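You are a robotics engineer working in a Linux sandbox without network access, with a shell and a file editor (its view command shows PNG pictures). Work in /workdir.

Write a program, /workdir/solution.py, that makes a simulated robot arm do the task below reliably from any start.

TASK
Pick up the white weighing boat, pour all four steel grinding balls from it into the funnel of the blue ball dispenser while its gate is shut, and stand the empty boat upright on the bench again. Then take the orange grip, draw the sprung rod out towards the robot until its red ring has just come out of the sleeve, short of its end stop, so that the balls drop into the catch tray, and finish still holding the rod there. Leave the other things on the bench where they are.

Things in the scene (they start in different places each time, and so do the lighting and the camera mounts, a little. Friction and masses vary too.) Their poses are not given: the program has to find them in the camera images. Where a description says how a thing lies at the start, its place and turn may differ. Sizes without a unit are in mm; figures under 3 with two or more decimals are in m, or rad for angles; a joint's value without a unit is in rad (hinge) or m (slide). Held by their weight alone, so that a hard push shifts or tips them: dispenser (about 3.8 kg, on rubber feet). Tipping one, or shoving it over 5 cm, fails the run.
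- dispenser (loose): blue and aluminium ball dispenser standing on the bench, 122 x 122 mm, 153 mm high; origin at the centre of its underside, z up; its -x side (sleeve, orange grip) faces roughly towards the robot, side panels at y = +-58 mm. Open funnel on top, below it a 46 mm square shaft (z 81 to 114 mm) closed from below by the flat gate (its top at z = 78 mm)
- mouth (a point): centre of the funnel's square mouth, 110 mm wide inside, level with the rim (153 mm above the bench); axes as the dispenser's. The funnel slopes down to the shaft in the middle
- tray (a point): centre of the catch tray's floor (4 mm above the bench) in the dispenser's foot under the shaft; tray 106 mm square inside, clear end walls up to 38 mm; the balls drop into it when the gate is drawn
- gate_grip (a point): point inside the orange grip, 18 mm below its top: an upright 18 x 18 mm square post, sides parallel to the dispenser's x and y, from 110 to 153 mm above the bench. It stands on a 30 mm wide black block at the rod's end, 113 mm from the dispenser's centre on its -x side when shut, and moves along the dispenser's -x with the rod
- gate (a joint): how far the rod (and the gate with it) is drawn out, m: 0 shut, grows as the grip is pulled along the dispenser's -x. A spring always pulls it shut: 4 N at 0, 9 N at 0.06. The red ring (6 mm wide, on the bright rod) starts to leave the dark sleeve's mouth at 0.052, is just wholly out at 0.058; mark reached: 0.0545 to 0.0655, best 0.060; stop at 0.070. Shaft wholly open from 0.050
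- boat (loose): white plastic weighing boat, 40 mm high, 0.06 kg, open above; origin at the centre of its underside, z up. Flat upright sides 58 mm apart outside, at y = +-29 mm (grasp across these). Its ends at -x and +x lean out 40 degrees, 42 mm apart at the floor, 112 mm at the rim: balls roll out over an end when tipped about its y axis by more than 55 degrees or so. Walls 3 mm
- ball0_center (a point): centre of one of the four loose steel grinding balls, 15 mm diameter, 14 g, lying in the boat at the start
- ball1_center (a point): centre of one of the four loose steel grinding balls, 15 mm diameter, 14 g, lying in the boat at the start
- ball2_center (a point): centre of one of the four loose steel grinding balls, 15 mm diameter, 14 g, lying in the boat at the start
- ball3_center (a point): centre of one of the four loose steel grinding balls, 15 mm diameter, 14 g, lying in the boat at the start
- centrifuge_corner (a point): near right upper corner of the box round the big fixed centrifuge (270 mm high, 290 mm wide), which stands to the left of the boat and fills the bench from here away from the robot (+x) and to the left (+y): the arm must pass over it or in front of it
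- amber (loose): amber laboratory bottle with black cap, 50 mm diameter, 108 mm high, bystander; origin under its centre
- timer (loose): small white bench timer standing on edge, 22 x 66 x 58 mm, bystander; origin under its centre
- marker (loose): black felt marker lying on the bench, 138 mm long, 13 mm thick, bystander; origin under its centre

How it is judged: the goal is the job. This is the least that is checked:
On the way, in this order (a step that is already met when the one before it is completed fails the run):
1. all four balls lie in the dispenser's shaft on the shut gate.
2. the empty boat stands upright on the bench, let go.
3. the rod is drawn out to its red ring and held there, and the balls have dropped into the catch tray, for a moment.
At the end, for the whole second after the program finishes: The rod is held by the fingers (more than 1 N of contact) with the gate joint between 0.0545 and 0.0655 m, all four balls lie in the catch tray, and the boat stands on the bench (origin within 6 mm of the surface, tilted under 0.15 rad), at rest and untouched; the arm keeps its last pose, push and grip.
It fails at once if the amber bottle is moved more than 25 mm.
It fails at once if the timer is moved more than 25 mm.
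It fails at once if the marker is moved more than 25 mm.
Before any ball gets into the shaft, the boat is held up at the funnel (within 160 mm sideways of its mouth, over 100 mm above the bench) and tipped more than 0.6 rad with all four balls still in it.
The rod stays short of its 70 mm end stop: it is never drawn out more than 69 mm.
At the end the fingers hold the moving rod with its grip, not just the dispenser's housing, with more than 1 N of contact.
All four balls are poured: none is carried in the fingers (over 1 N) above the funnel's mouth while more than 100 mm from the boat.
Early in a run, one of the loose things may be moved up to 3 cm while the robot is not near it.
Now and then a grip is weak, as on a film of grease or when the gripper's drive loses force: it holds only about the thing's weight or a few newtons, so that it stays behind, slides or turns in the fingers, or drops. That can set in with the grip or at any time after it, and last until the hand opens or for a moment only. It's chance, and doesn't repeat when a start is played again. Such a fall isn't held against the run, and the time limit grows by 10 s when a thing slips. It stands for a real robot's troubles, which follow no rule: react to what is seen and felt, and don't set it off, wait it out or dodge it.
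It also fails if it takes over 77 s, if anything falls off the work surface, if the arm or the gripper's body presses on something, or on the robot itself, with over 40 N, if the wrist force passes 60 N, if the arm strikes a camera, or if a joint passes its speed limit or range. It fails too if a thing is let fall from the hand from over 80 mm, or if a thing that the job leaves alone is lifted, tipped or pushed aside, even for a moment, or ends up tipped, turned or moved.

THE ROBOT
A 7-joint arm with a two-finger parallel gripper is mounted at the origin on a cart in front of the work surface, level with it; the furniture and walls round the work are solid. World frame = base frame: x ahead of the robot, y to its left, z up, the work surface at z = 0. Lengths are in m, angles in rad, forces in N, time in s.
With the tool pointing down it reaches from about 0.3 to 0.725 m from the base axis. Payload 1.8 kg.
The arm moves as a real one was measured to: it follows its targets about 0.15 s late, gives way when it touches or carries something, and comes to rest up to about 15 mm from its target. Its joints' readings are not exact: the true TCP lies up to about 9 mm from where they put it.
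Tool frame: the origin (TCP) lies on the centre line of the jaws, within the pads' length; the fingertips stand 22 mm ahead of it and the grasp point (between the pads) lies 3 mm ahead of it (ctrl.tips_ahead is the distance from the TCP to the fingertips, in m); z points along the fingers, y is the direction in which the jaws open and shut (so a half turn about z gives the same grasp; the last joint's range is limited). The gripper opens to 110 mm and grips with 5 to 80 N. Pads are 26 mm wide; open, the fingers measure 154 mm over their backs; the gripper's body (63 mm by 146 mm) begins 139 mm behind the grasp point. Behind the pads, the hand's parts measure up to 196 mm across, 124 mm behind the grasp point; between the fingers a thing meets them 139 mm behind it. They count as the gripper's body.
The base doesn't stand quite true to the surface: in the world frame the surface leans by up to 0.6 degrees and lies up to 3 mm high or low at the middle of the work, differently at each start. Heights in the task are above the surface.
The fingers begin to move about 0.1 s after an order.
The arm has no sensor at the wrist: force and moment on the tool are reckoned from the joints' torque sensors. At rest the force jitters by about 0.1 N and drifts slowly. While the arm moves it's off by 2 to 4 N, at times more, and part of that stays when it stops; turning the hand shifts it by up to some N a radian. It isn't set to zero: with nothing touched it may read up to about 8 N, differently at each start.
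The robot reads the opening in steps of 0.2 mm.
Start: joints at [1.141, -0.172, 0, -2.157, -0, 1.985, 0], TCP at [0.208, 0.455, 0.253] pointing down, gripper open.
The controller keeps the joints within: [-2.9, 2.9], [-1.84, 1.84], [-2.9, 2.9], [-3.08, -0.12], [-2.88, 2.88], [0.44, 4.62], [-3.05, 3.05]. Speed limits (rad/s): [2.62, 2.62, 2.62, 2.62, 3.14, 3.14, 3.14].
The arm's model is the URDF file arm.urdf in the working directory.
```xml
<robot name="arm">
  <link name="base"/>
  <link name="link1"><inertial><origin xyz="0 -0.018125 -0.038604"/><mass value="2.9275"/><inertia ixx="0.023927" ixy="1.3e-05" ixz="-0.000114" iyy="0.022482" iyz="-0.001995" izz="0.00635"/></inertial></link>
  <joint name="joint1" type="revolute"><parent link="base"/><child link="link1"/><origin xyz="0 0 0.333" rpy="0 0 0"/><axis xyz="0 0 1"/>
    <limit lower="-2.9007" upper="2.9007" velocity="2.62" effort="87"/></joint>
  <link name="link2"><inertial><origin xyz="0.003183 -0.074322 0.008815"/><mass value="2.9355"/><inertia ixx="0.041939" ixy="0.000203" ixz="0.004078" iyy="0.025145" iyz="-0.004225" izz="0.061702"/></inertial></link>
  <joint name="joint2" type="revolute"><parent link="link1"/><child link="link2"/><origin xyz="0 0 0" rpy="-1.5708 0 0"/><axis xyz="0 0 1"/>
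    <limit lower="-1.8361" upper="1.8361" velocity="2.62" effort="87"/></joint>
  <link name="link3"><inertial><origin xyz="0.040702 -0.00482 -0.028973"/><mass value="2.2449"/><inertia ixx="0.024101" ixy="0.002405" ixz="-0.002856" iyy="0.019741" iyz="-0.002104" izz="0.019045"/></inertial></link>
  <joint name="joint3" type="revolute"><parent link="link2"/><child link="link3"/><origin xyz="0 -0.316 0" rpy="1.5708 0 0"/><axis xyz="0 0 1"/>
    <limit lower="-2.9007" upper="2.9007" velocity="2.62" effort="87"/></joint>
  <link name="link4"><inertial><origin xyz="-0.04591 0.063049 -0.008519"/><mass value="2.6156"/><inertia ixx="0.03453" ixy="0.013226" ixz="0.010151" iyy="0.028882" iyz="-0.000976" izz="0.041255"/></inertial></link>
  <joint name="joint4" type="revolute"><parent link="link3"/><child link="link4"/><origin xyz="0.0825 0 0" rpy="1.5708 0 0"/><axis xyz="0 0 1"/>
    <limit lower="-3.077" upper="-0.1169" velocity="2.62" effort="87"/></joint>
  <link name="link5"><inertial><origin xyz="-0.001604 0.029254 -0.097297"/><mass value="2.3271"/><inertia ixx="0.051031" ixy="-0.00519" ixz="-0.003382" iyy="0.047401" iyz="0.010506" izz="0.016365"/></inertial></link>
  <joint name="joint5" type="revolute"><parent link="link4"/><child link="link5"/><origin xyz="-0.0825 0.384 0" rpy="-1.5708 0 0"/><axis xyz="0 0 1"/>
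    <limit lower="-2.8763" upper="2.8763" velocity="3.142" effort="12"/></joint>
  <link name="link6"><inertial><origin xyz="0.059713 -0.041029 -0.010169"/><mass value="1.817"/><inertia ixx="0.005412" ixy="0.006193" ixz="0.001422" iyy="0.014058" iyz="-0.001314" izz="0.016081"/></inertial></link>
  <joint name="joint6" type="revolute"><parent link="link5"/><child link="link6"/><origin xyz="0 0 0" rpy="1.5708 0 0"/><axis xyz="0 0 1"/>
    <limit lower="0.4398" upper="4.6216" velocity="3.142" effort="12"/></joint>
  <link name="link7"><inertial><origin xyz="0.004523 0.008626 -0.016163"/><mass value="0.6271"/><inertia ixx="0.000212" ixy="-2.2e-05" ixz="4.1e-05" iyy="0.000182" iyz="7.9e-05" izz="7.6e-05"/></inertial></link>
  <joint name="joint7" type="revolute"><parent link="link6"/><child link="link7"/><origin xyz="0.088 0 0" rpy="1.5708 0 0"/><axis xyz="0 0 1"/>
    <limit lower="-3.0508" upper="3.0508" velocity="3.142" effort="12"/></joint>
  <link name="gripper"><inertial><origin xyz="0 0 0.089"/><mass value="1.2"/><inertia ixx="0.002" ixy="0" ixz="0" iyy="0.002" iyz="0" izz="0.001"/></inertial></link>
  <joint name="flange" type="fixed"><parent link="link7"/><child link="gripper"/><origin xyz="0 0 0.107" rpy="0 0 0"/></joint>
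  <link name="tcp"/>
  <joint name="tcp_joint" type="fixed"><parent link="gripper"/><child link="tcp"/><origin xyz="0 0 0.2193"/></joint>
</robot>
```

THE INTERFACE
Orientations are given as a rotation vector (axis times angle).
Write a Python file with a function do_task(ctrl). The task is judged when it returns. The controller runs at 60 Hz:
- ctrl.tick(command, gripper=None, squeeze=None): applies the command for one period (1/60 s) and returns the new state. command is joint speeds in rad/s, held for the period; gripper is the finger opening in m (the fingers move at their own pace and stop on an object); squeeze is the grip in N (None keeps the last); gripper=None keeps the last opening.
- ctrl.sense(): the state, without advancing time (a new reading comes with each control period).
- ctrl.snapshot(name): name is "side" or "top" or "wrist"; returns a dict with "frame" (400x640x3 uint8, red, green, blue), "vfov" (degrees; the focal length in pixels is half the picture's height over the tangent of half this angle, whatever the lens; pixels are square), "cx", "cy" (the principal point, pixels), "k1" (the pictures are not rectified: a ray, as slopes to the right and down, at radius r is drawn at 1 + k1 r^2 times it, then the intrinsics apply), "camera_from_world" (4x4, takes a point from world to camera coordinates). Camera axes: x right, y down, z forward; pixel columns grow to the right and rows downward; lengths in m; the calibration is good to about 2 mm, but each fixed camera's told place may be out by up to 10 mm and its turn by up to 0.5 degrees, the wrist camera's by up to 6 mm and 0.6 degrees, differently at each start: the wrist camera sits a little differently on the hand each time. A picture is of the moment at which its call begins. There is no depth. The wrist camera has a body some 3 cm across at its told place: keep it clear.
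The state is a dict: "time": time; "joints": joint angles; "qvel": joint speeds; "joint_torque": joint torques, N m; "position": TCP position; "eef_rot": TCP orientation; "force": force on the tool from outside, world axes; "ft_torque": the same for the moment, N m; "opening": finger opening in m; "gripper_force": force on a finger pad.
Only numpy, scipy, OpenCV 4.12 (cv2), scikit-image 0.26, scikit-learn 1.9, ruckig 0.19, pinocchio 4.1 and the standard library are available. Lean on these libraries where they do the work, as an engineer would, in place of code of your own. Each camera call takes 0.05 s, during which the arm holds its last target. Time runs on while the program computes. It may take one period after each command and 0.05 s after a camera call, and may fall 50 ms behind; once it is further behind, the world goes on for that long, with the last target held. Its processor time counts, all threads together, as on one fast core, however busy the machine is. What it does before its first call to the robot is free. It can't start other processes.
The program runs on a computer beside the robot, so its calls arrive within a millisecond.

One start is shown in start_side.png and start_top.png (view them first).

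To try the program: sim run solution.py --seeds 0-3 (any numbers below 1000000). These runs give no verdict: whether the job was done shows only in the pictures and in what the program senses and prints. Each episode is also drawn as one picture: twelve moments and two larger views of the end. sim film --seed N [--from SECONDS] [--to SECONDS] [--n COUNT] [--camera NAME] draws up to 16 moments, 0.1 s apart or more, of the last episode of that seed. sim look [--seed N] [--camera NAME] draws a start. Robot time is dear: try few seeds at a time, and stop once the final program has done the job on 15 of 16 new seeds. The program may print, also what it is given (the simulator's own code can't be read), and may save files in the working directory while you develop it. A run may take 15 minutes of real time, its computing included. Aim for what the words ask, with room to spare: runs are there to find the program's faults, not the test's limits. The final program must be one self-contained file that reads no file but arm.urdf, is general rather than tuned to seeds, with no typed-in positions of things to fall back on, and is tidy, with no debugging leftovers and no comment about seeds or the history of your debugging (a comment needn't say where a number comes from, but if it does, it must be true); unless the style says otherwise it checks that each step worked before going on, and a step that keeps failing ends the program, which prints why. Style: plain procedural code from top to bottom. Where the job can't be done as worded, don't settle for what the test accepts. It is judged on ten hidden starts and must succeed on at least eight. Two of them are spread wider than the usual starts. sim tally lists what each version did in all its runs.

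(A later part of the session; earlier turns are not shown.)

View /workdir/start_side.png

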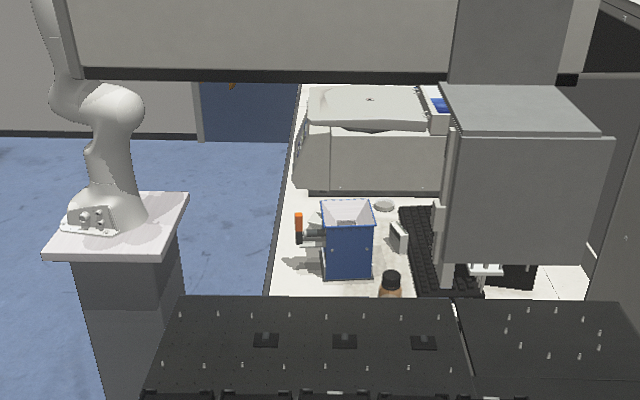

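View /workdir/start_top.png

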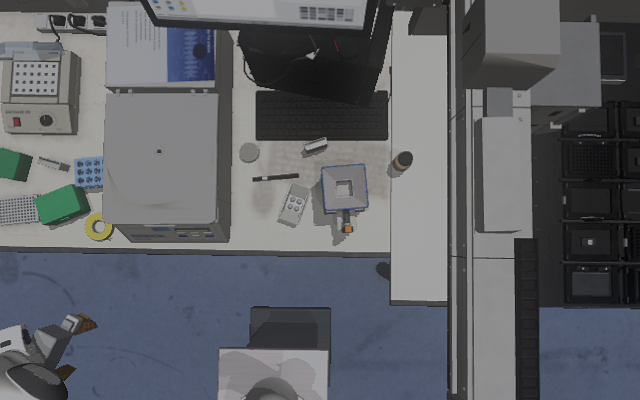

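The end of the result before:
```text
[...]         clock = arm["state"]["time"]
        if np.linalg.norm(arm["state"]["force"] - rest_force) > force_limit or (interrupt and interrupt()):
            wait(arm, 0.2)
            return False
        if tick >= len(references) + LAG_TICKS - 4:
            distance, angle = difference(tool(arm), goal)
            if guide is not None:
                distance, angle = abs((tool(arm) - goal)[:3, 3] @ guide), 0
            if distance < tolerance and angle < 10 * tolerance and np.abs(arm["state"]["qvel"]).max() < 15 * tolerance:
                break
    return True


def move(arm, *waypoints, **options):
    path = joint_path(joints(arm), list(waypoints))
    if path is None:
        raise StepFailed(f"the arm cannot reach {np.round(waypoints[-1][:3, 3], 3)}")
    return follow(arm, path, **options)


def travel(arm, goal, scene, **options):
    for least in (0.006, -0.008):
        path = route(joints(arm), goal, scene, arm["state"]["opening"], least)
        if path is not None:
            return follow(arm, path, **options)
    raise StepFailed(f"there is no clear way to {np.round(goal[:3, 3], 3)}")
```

```bash
cd /workdir && cat data/fault.txt && wc -l parts/* && cat parts/a_head.py parts/c_motion.py parts/d_plan.py
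```

```bash
cd /workdir && cat parts/e_task.py; cat parts/z_dev.py
```

```bash
cd /workdir && cat parts/b_vision.py
```

```text
[]
   76 parts/a_head.py
  429 parts/b_vision.py
  267 parts/c_motion.py
  198 parts/d_plan.py
  356 parts/e_task.py
   50 parts/z_dev.py
 1376 total
"""Pour four balls from a weighing boat into a dispenser, then hold its gate open.

Things are found by fitting 3-D edge models to the camera pictures. Grasp, pour and
set-down poses are chosen by their clearance from what was found. Poses are 4x4
matrices in the world frame; lengths are in m, angles in rad.
"""
import itertools
from collections import deque
from functools import partial

import cv2
import numpy as np
import pinocchio as pin
from scipy.ndimage import gaussian_filter1d
from scipy.spatial.transform import Rotation

cv2.setNumThreads(1)

DT = 1 / 60
UP = np.array([0.0, 0.0, 1.0])

BOAT_HEIGHT, BOAT_WIDTH, BOAT_LIP, BOAT_FOOT = 0.040, 0.058, 0.056, 0.0225
BALL_COUNT, BALL_RADIUS = 4, 0.0075
RIM_HEIGHT, ROD_HEIGHT, GATE_HEIGHT = 0.153, 0.105, 0.078
POST_X, POST_WIDTH = -0.113, 0.018
TIMER_SIZE = (0.022, 0.066, 0.058)
CENTRIFUGE_HEIGHT = 0.270
TIPS_AHEAD, PAD_HALF_WIDTH = 0.022, 0.013


class StepFailed(Exception):
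    """A step could not be done; the message says why."""


# ---------------------------------------------------------------- geometry

def pose(position=(0, 0, 0), yaw=0.0, pitch=0.0, roll=0.0):
    T = np.eye(4)
    T[:3, :3] = pin.rpy.rpyToMatrix(float(roll), float(pitch), float(yaw))
    T[:3, 3] = position
    return T


def apply(T, points):
    return np.asarray(points) @ T[:3, :3].T + T[:3, 3]


def shifted(T, offset):
    return pose(offset) @ T


def at_height(T, z):
    return shifted(T, UP * (z - T[2, 3]))


def heading(T):
    return np.arctan2(T[1, 0], T[0, 0])


def tilt(T):
    return np.arccos(np.clip(T[2, 2], -1, 1))


def difference(A, B):
    """Distance and angle between two poses."""
    return np.linalg.norm(A[:3, 3] - B[:3, 3]), np.linalg.norm(pin.log3(A[:3, :3].T @ B[:3, :3]))


def rectangle(half_x, half_y, z, centre_x=0.0):
    return np.array([[centre_x + sx * half_x, sy * half_y, z]
                     for sx, sy in ((1, -1), (1, 1), (-1, 1), (-1, -1))])


inv = np.linalg.inv


# ---------------------------------------------------------------- kinematics and clearance

ROBOT = pin.buildModelFromUrdf("arm.urdf")
DATA = ROBOT.createData()
TCP, FLANGE = ROBOT.getFrameId("tcp"), ROBOT.getFrameId("gripper")
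LOWER, UPPER = ROBOT.lowerPositionLimit + 0.06, ROBOT.upperPositionLimit - 0.06
LOWER[3] = -2.9  # folded further, the wrist comes close to the shoulder
ELBOW_UPRIGHT = np.array([1, 1, 0, 1, 1, 1, 1])

# The arm's working envelope in this cell: short of the computer, and clear of the machine and its beam.
ENVELOPE = [box(pose([1.31, 0, 0]), (0.5, 1.0), 1.5), box(pose([0.6, -1.02, 0]), (0.5, 0.5), 1.5),
            box(pose([0.6, -0.86, 0]), (0.5, 0.5), 1.5, 0.57)]


def tool_pose(state):
    T = pose(state["position"])
    T[:3, :3] = pin.exp3(np.asarray(state["eef_rot"], float))
    return T


def hand_pose(position, yaw, pitch=0.0, roll=0.0):
    """Tool pose with the fingers down; a positive pitch leans the hand towards its camera's side."""
    return pose(position, yaw, pitch, np.pi + roll)


def solve_joints(T, q):
    """Joints near q that put the tool at T with the elbow upright (joint 3 at zero); None if out of limits."""
    q = q * ELBOW_UPRIGHT
    for _ in range(30):
        jacobian = pin.computeFrameJacobian(ROBOT, DATA, q, TCP, pin.LOCAL_WORLD_ALIGNED) * ELBOW_UPRIGHT
        now = pin.updateFramePlacement(ROBOT, DATA, TCP)
        error = np.concatenate([T[:3, 3] - now.translation, pin.log3(T[:3, :3] @ now.rotation.T)])
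        if error @ error < 1e-8:
            return q if (q > LOWER).all() and (q < UPPER).all() else None
        step = jacobian.T @ np.linalg.solve(jacobian @ jacobian.T + 1e-5 * np.eye(6), error)
        q = q + step * min(1.0, 0.3 / np.abs(step).max())
    return None


def between(A, B):
    """Poses from A to B: straight, with yaw, pitch and roll changing evenly and yaw never passing half a turn."""
    ends = []
    for T in (A, B):
        roll, pitch, yaw = pin.rpy.matrixToRpy(T[:3, :3] @ np.diag([1.0, -1.0, -1.0]))
        bearing = np.arctan2(T[1, 3], T[0, 3])
        ends.append(np.r_[T[:3, 3], bearing + (yaw - bearing + np.pi) % (2 * np.pi) - np.pi, pitch, roll])
    change = np.abs(ends[1] - ends[0])
    count = 2 + int(max(change[:3].max() / 0.015, change[3:].max() / 0.1))
    return [hand_pose(row[:3], *row[3:]) for row in np.linspace(ends[0], ends[1], count)[1:]]


def tool_at(q):
    pin.forwardKinematics(ROBOT, DATA, q)
    return pin.updateFramePlacement(ROBOT, DATA, TCP).homogeneous.copy()


def joint_path(q, waypoints):
    """Joint samples that take the tool from q through the waypoints, or None if it cannot follow them."""
    path = [q]
    for A, B in zip([tool_at(q)] + waypoints, waypoints):
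        for T in between(A, B):
            q = solve_joints(T, q)
            if q is None or np.abs(q - path[-1]).max() > 0.45:
                return None
            path.append(q)
    return np.array(path)


def hand_points(opening, sides=(-1, 1), body=True):
    """Points on the outside of the tapered fingers, the gripper's body and the camera, in the tool frame."""
    behind = np.linspace(0, 0.15, 13)
    thickness = np.interp(behind, [0, 0.04, 0.08, 0.12], [0.009, 0.023, 0.039, 0.043])
    points = [[x, side * (opening / 2 + t), TIPS_AHEAD - s] for side in sides
              for s, t in zip(behind, thickness) for x in (-0.014, 0, 0.014)]
    points += [[x, side * opening / 2, TIPS_AHEAD - s] for side in sides for s in (0, 0.15) for x in (-0.014, 0.014)]
    if body:
        points += itertools.product((-0.032, 0.032), np.linspace(-0.073, 0.073, 5), (-0.136, -0.18, -0.22))
        points += itertools.product((0.06, 0.105), (-0.025, 0.025), (-0.18, -0.23))
        points += [[0.048 * np.cos(a), 0.048 * np.sin(a), z] for a in np.arange(8) * np.pi / 4 for z in (-0.25, -0.3)]
    return np.array(points)


def distances(points, boxes):
    """Signed distance of each point from the nearest box."""
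    nearest = np.full(points.shape[:-1], np.inf)
    for to_box, half_size in boxes:
        outside = np.abs(apply(to_box, points)) - half_size
        x, y, z = np.moveaxis(outside, -1, 0)
        gap = np.sqrt(np.maximum(x, 0) ** 2 + np.maximum(y, 0) ** 2 + np.maximum(z, 0) ** 2)
        nearest = np.minimum(nearest, gap + np.minimum(np.maximum(np.maximum(x, y), z), 0))
    return nearest


def clearances(poses, points, boxes):
    """For each pose, the least distance from the boxes of the points that move with it."""
    poses = np.asarray(poses)
    return distances(points @ poses[:, :3, :3].transpose(0, 2, 1) + poses[:, None, :3, 3], boxes).min(1)


def fixed_boxes(scene):
    return ENVELOPE + [box(pose([scene["front"] + 0.4, scene["side"] + 0.145, 0]), (0.39, 0.15), CENTRIFUGE_HEIGHT)]


def all_boxes(scene):
    dispenser = scene["dispenser"]
    top = dispenser[2, 3]
    return fixed_boxes(scene) + scene["bystanders"] + [
        box(dispenser, (0.062, 0.062), top + RIM_HEIGHT),
        box(dispenser @ pose([-0.092, 0, 0]), (0.032, 0.028), top + 0.11),
        box(dispenser @ pose([POST_X, 0, 0]), (0.01, 0.01), top + RIM_HEIGHT)]


def path_clearance(path, scene, opening):
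    """Least distance of hand, wrist and forearm from the furniture and the arm's own column.

    The joints' distance from their limits counts too, a radian as 0.15 m.
    """
    tools, spheres = [], []
    for q in path[::-2]:
        tools.append(tool_at(q))
        elbow, wrist = DATA.oMi[4].translation, DATA.oMi[6].translation
        spheres += [apply(tools[-1], [0, 0, -0.36]), wrist.copy(), 0.75 * wrist + 0.25 * elbow]
    spheres = np.array(spheres)
    boxes = fixed_boxes(scene)
    return min(clearances(tools, hand_points(opening), boxes).min(), distances(spheres, boxes).min() - 0.06,
               np.hypot(spheres[:, 0], spheres[:, 1])[0::3].min() - 0.22,
               0.15 * np.minimum(path - LOWER, UPPER - path).min())


def route(q, goal, scene, opening, least=0.012):
    """Joint path to a goal above the loose things: direct, turning first, or over the centrifuge; or None."""
    start = tool_at(q)
    turned = shifted(goal, (0.7 * (start - goal)[:3, 3]) * (1, 1, 0))
    options = [[goal], [turned, goal]]
    options += [[at_height(T, max(z, T[2, 3] + 0.001)) for T in (start, goal)] + [goal] for z in (0.26, 0.32)]
    for waypoints in options:
        path = joint_path(q, waypoints)
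        if path is not None and path_clearance(path, scene, opening) > min(
                least, path_clearance(path[:1], scene, opening) - 0.002):
            return path
    return None


# ---------------------------------------------------------------- motion

# The arm acts as if drawn to its target by springs, in the joints and at the flange, against dry friction.
JOINT_STIFFNESS = np.array([37.0, 47.0, 61.0, 20.0, 36.0, 28.0, 11.0])
FLANGE_STIFFNESS = np.array([680.0, 680.0, 680.0, 16.0, 16.0, 16.0])
FRICTION = np.array([0.83, 1.38, 0.87, 0.70, 0.86, 0.79, 0.35])
LAG_TICKS = 11
TRIM_RATE, TRIM_LIMIT, ERROR_GAIN = 2.5, 0.09, 0.6
FINGER_SPEED = 0.07
JOINT_SPEED = np.array([1.4, 1.4, 1.4, 1.4, 1.8, 1.8, 2.1])


def connect(ctrl):
    """The record of the arm that all motions share: its state, its orders and its camera's mount."""
    state = ctrl.sense()
    shot = ctrl.snapshot("wrist")
    return {"ctrl": ctrl, "state": state, "target": np.array(state["joints"]), "squeeze": None,
            "mount": mount_correction(shot, state), "camera": inv(shot["camera_from_world"] @ tool_pose(state))}


def joints(arm):
    return np.array(arm["state"]["joints"])


def tool(arm):
    return tool_pose(arm["state"])


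def wrist_view(arm):
    state = arm["state"] = arm["ctrl"].sense()
    view = make_view(arm["ctrl"].snapshot("wrist"), arm["mount"])
    view.update(tool=tool_pose(state), opening=state["opening"])
    return view


def wait(arm, seconds, opening=None):
    for _ in range(max(1, round(seconds / DT))):
        arm["state"] = arm["ctrl"].tick(np.zeros(7), opening, arm["squeeze"])


def set_fingers(arm, opening, squeeze=None):
    """Move the fingers gently to an opening, or on to a thing, and wait until they have stopped."""
    arm["squeeze"] = squeeze
    start = arm["state"]["opening"]
    for ordered in np.linspace(start, opening, 2 + int(abs(opening - start) / (FINGER_SPEED * DT))):
        wait(arm, DT, ordered)
        if opening < start and arm["state"]["gripper_force"] > 5:
            break
    wait(arm, 0.2, opening)


def stiffness(q):
    jacobian = pin.computeFrameJacobian(ROBOT, DATA, q, FLANGE, pin.LOCAL_WORLD_ALIGNED)
    return np.diag(JOINT_STIFFNESS) + jacobian.T * FLANGE_STIFFNESS @ jacobian


def timed(path, speed, turn_rate):
    """The joint path sampled once a period, starting and ending at rest."""
    tools = [tool_at(q) for q in path]
    steps = np.array([difference(A, B) for A, B in zip(tools, tools[1:])]) / (speed, turn_rate)
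    steps = np.maximum(steps.max(1), (np.abs(np.diff(path, axis=0)) / JOINT_SPEED).max(1))
    progress = np.r_[0, np.cumsum(steps + 1e-6)]
    ticks = int(max(0.25, 1.57 * progress[-1], 1.2 * np.sqrt(progress[-1])) / DT)
    timing = progress[-1] * (1 - np.cos(np.linspace(0, np.pi, ticks))) / 2
    samples = np.array([np.interp(timing, progress, column) for column in path.T]).T
    return gaussian_filter1d(np.pad(samples, ((5, 5), (0, 0)), "edge"), 3, axis=0, mode="nearest")


def follow(arm, path, speed=0.35, turn_rate=2.0, tolerance=0.004, force_limit=25.0, interrupt=None, guide=None):
    """Run along a joint path, making up for the arm's friction and sag, and settle at its end.

    speed and turn_rate are the tool's peak rates. Returns False if it stopped early, because the force
    changed by more than force_limit or because interrupt() said so. If the tool is guided in a direction,
    errors are corrected only by a force in that direction, so that it does not fight the guide.
    """
    references = timed(path, speed, turn_rate)
    travels = np.diff(references, axis=0, append=references[-1:])
    goal = tool_at(path[-1])
    friction = np.clip(stiffness(path[0]) @ (arm["target"] - path[0]), -FRICTION, FRICTION)
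    trim = arm["target"] - path[0] - np.linalg.solve(stiffness(path[0]), friction)
    history = deque([path[0]], LAG_TICKS)
    rest_force, clock = np.array(arm["state"]["force"]), arm["state"]["time"]
    for tick in range(len(references) + LAG_TICKS + 50):
        i = min(tick, len(references) - 1)
        error = history[0] - joints(arm)
        if guide is not None:
            lever = guide @ pin.computeFrameJacobian(ROBOT, DATA, references[i], TCP, pin.LOCAL_WORLD_ALIGNED)[:3]
            give = np.linalg.solve(stiffness(references[i]), lever)
            error = give * (lever @ error) / (lever @ give)
        friction += (FRICTION * np.sign(travels[i]) - friction) * np.minimum(np.abs(travels[i]) / 0.002, 0.3)
        trim = np.clip(trim + TRIM_RATE * DT * np.clip(error, -0.02, 0.02), -TRIM_LIMIT, TRIM_LIMIT)
        target = references[i] + np.linalg.solve(stiffness(references[i]), friction) + trim + ERROR_GAIN * error
        command = np.clip((target - arm["target"]) / DT, -1.15 * JOINT_SPEED, 1.15 * JOINT_SPEED)
        arm["target"] = arm["target"] + command * DT
        arm["state"] = arm["ctrl"].tick(command, None, arm["squeeze"])
        history.extend([references[i]] * max(1, int((arm["state"]["time"] - clock) / DT + 0.1)))
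        clock = arm["state"]["time"]
        if np.linalg.norm(arm["state"]["force"] - rest_force) > force_limit or (interrupt and interrupt()):
            wait(arm, 0.2)
            return False
        if tick >= len(references) + LAG_TICKS - 4:
            distance, angle = difference(tool(arm), goal)
            if guide is not None:
                distance, angle = abs((tool(arm) - goal)[:3, 3] @ guide), 0
            if distance < tolerance and angle < 10 * tolerance and np.abs(arm["state"]["qvel"]).max() < 15 * tolerance:
                break
    return True


def move(arm, *waypoints, **options):
    path = joint_path(joints(arm), list(waypoints))
    if path is None:
        raise StepFailed(f"the arm cannot reach {np.round(waypoints[-1][:3, 3], 3)}")
    return follow(arm, path, **options)


def travel(arm, goal, scene, **options):
    for least in (0.006, -0.008):
        path = route(joints(arm), goal, scene, arm["state"]["opening"], least)
        if path is not None:
            return follow(arm, path, **options)
    raise StepFailed(f"there is no clear way to {np.round(goal[:3, 3], 3)}")


# ---------------------------------------------------------------- planning

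HOVER_HEIGHT, POST_APPROACH_HEIGHT = 0.215, 0.192
RELEASE_OPENING, PINCH_OPENING, POST_OPENING = 0.08, 0.026, 0.05
GATE_GOAL = 0.060
READY_TILT, POUR_TILT = np.radians(35), np.radians(74)
STEEPEST_LEAN = np.radians(88)
STRAIGHT_WRIST = 2.9  # from about this angle of joint 6, the axes of joints 5 and 7 line up
BOAT_MIDDLE = np.array([0.0, 0.0, 0.025])
GRIPPING_FINGERS = hand_points(BOAT_WIDTH, body=False)
BOAT_POINTS = BOAT["edges"][::2, :3]


def grasp_options(boat):
    """Tool poses across the boat's flat sides, each with its jaw opening and a cost for being awkward."""
    options = []
    for flip, pitch, roll, along, opening in itertools.product(
            (0, np.pi), np.radians(np.arange(-40, 41, 10)), np.radians([0, -5, 5, -10, 10]),
            (0, -0.01, 0.01), (0.086, 0.076, 0.070)):
        play = (opening - BOAT_WIDTH - 0.025 * abs(roll)) / 2
        if play < 0.004:
            continue
        T = hand_pose((0, 0, 0), flip, pitch, roll)
        tips = apply(T, rectangle(PAD_HALF_WIDTH, opening / 2, TIPS_AHEAD))
        rise = 0.008 - tips[:, 2].min()
        pad = apply(T, [0, 0, 0.008])
        offset = [along - pad[0], -T[1, 2] * (BOAT_MIDDLE[2] - rise) / T[2, 2], rise]
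        cost = (0.05 * abs(roll) + 0.008 * abs(abs(pitch) - 0.35) + 0.3 * abs(along) + 0.6 * max(0, 0.012 - play))
        options.append((boat @ shifted(T, offset), opening, cost))
    return options


def in_hand(T, boat):
    """The boat's pose in the tool frame once the jaws have squared it up, its x axis along the tool's."""
    local = inv(T) @ boat
    up = local[:3, 2]
    held = pose((0, 0, 0), pitch=np.arctan2(-up[0], -up[2])) @ pose(roll=np.pi)
    middle = apply(local, BOAT_MIDDLE) * (1, 0, 1)
    return shifted(held, middle - apply(held, BOAT_MIDDLE))


def pour_pose(scene, held, way, tipped):
    """Tool pose with the boat tipped over one end, that end just above the funnel and short of its centre."""
    yaw, end = way
    boat = pose(yaw=yaw, pitch=end * tipped)
    lip = apply(boat, [end * BOAT_LIP, 0, BOAT_HEIGHT])
    lowest = apply(boat, np.r_[BOAT_CORNERS, apply(inv(held), GRIPPING_FINGERS)])[:, 2].min()
    place = apply(scene["dispenser"], [0, 0, RIM_HEIGHT]) - end * 0.016 * np.array([np.cos(yaw), np.sin(yaw), 0])
    gap = np.interp(tipped, [READY_TILT, 0.8], [0.024, 0.015])
    return shifted(boat, place - [lip[0], lip[1], lowest - gap]) @ inv(held)


def pour_waypoints(scene, held, way, start, stop):
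    return [pour_pose(scene, held, way, tipped) for tipped in np.linspace(start, stop, 5)[1:]]


def plan_pour(scene, held, q, least):
    """The way to pour (the boat's yaw, and which end) that keeps the least clearance with little strain; or None."""
    ways = list(itertools.product(np.radians(np.arange(-165, 166, 15)), (-1, 1)))
    ready, last = (np.array([pour_pose(scene, held, way, tipped) for way in ways]) for tipped in (READY_TILT, POUR_TILT))
    wrists = [T[:, :3, 3] - 0.36 * T[:, :3, 2] for T in (ready, last)]
    room = np.min([distances(wrist, fixed_boxes(scene)) - 0.06 for wrist in wrists], 0)
    lean = np.arccos(-last[:, 2, 2])
    possible = (lean < STEEPEST_LEAN - 4 * least) & (room > least) & (clearances(last, hand_points(BOAT_WIDTH), all_boxes(scene)) > 0.008)
    costs = (lean + 10 * np.maximum(0, 0.08 - room) + 0.25 * np.abs([way[0] - heading(tool_at(q)) for way in ways])
             + 5 * np.abs(np.hypot(*wrists[1][:, :2].T) - 0.43) + 10 * np.maximum(0, np.hypot(*wrists[0][:, :2].T) - 0.62))
    for i in [i for i in np.argsort(costs) if possible[i]][:12]:
        there = route(q, ready[i], scene, BOAT_WIDTH, least)
        path = None if there is None else joint_path(there[-1], pour_waypoints(scene, held, ways[i], READY_TILT, POUR_TILT))
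        if (path is not None and path[:, 5].max() < STRAIGHT_WRIST - 5 * least
                and path_clearance(path, scene, BOAT_WIDTH) > least):
            return ways[i]
    return None


def plan_grasp(scene, q, turning_cost):
    """Tool pose, opening and clearance of the roomiest grasp that the arm can reach and pour from; or None."""
    options = grasp_options(scene["boat"])
    poses, openings, costs = (np.array(column) for column in zip(*options))
    room = np.zeros(len(options))
    for opening in set(openings):
        room[openings == opening] = clearances(poses[openings == opening], hand_points(opening), all_boxes(scene))
    now = tool_at(q)
    costs += turning_cost * np.array([difference(T, now)[1] for T in poses])
    costs += 0.1 * np.maximum(0, np.hypot(*(poses[:, :2, 3] - 0.33 * poses[:, :2, 2]).T) - 0.62)
    costs -= np.minimum(room, 0.018) + np.minimum(room, 0.006)
    best_of_kind = {}
    for i in np.argsort(costs):
        best_of_kind.setdefault(tuple(np.round(poses[i, :3, 0], 1)), i)
    for pour_clearance, i in itertools.product((0.03, 0.012), best_of_kind.values()):
        there = route(q, at_height(poses[i], HOVER_HEIGHT), scene, openings[i], least=0.006)
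        down = None if there is None else joint_path(there[-1], [poses[i]])
        if (down is not None and path_clearance(down, scene, openings[i]) > min(0.004, room[i] - 0.002)
                and plan_pour(scene, in_hand(poses[i], scene["boat"]), there[-1], pour_clearance)):
            return poses[i], openings[i], room[i]
    return None


def plan_drag(scene, q):
    """For a boat that stands too close to something: a pinch on one of its side walls, and a shift to a roomier place."""
    boat, boxes = scene["boat"], all_boxes(scene)
    shifts = [np.array([r * np.cos(a), r * np.sin(a), 0]) for r in (0.02, 0.035, 0.05, 0.08, 0.12)
              for a in np.arange(12) * np.pi / 6]
    turns = list(itertools.product((0, np.pi), (0, -0.35, 0.35)))
    pinches = [boat @ hand_pose((0, side * 0.0275, 0.033 + 0.01 * abs(pitch)), flip, pitch, roll) @ pose((0, 0, -0.013))
               for flip, pitch in turns for side in (-1, 1) for roll in (0, -0.15, 0.15)]
    costs = [0.002 * difference(T, tool_at(q))[1] + 0.04 * abs(T[2, 1]) for T in pinches]
    grasps = [boat @ hand_pose((0, 0, 0.032), flip, pitch) for flip, pitch in turns]
    tightest = min(0.008, clearances([boat], BOAT_POINTS, boxes)[0] - 0.001)
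    options = []
    for shift in shifts:
        steps = [shift * part for part in (0, 0.33, 0.67, 1)]
        if (not min(0, scene["front"] + 0.04 - boat[0, 3]) - 0.001 < shift[0] < max(0.001, scene["front"] + 0.19 - boat[0, 3])
                or clearances([shifted(boat, step) for step in steps], BOAT_POINTS, boxes).min() < tightest):
            continue
        gain = min(0.02, clearances([shifted(T, shift) for T in grasps], hand_points(0.08), boxes).max())
        if gain < 0.008:
            continue
        room = clearances([shifted(T, step) for T in pinches for step in steps], hand_points(PINCH_OPENING), boxes)
        options += [(gain + min(r, 0.015) - 0.1 * np.linalg.norm(shift) - cost, T, shift)
                    for T, cost, r in zip(pinches, costs, room.reshape(-1, len(steps)).min(1)) if r > 0.005]
    for _, pinch, shift in sorted(options, key=lambda option: -option[0])[:20]:
        there = route(q, at_height(pinch, HOVER_HEIGHT), scene, PINCH_OPENING, least=0.006)
        down = None if there is None else joint_path(there[-1], [pinch, shifted(pinch, shift)])
        if down is not None and path_clearance(down, scene, PINCH_OPENING) > 0.004:
            return pinch, shift
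    return None


def plan_set_down(scene, held, q):
    """Tool pose that stands the boat on free bench, at or near the place it came from."""
    boat = scene["boat"]
    now = heading(tool_at(q))
    yaws = (heading(boat) + np.arange(12) * np.pi / 6 + np.pi) % (2 * np.pi) - np.pi
    shifts = np.arange(-0.15, 0.121, 0.03)
    options = [(pose(boat[:3, 3] + (x, y, 0), yaw) @ inv(held), 0.1 * np.hypot(x, y) + 0.005 * abs(yaw - now))
               for x, y, yaw in itertools.product(shifts, -shifts, yaws)
               if scene["front"] + 0.045 < boat[0, 3] + x < max(boat[0, 3] - abs(y) + 0.001, scene["front"] + 0.19)]
    poses, costs = (np.array(column) for column in zip(*options))
    room = clearances(poses, np.r_[hand_points(RELEASE_OPENING)[::2], apply(held, BOAT_POINTS[::2])], all_boxes(scene))
    for i in np.argsort(costs - np.minimum(room, 0.022))[:30]:
        there = route(q, carried(poses[i], held, scene), scene, BOAT_WIDTH)
        down = None if there is None else joint_path(there[-1], [poses[i]])
        if room[i] > 0.004 and down is not None and path_clearance(down, scene, RELEASE_OPENING) > 0.008:
            return poses[i]
    raise StepFailed("there is no room to set the boat down")


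def carried(T, held, scene):
    """T raised until the boat passes over the dispenser."""
    return shifted(T, UP * (scene["dispenser"][2, 3] + RIM_HEIGHT + 0.026 - apply(T @ held, BOAT_CORNERS)[:, 2].min()))


def plan_lift(scene, held, T):
    """A place beside T from which the boat can rise straight up, as it may lie under the rod."""
    shifts = np.array([(0, 0, 0)] + [(r * np.cos(a), r * np.sin(a), 0) for r in (0.015, 0.03, 0.045)
                                     for a in np.arange(12) * np.pi / 6])
    poses = [shifted(T, shift) for shift in shifts]
    room = clearances(poses, np.r_[hand_points(BOAT_WIDTH), apply(held, BOAT_POINTS)], all_boxes(scene))
    return poses[np.argmax(np.minimum(room, 0.012) - 0.1 * np.linalg.norm(shifts, axis=1))]


def plan_funnel_look(arm, scene, held, way):
    """A pose near the pouring pose from which the funnel shows above the boat in the wrist picture."""
    for tipped in (READY_TILT, READY_TILT / 2, 0):
        T = pour_pose(scene, held, way, tipped)
        camera = T @ arm["camera"]
        sight = camera[:3, :3] @ [0, -0.33, 1]
        mouth = apply(scene["dispenser"], [0, 0, RIM_HEIGHT])
        shift = mouth - camera[:3, 3] - sight * (mouth[2] - camera[2, 3]) / sight[2]
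        if route(joints(arm), shifted(T, shift), scene, BOAT_WIDTH) is not None:
            return shifted(T, shift)
    return pour_pose(scene, held, way, READY_TILT)


def plan_shaft_look(arm, scene, offset):
    """A pose with the camera over the shaft, offset along the dispenser's x axis."""
    for pitch, yaw in itertools.product((-0.35, -0.6), (0, -0.5, -1.0, -1.5)):
        T = hand_pose((0, 0, HOVER_HEIGHT - 0.01), yaw, pitch)
        T = scene["dispenser"] @ shifted(T, [offset, 0, 0] - (T @ arm["camera"])[:3, 3] * (1, 1, 0))
        if route(joints(arm), T, scene, arm["state"]["opening"]) is not None:
            return T
    raise StepFailed("the camera cannot be brought over the shaft")


def plan_post_grasp(scene, q):
    """The tool's pose on the post, in the dispenser's frame, leaning so that the whole pull is within reach."""
    dispenser = scene["dispenser"]
    for least, pitch in itertools.product((0.012, -0.005), (-0.35, -0.2, -0.5, -0.05, -0.65, 0.1)):
        grasp = hand_pose((POST_X - 0.001, 0, 0.141), 0, pitch)
        there = route(q, dispenser @ at_height(grasp, POST_APPROACH_HEIGHT), scene, POST_OPENING, least)
        path = None if there is None else joint_path(
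            there[-1], [dispenser @ grasp, dispenser @ shifted(grasp, (-GATE_GOAL - 0.005, 0, 0))])
        if path is not None and path_clearance(path, scene, POST_OPENING) > least:
            return grasp
    raise StepFailed("the orange grip is out of reach")
```

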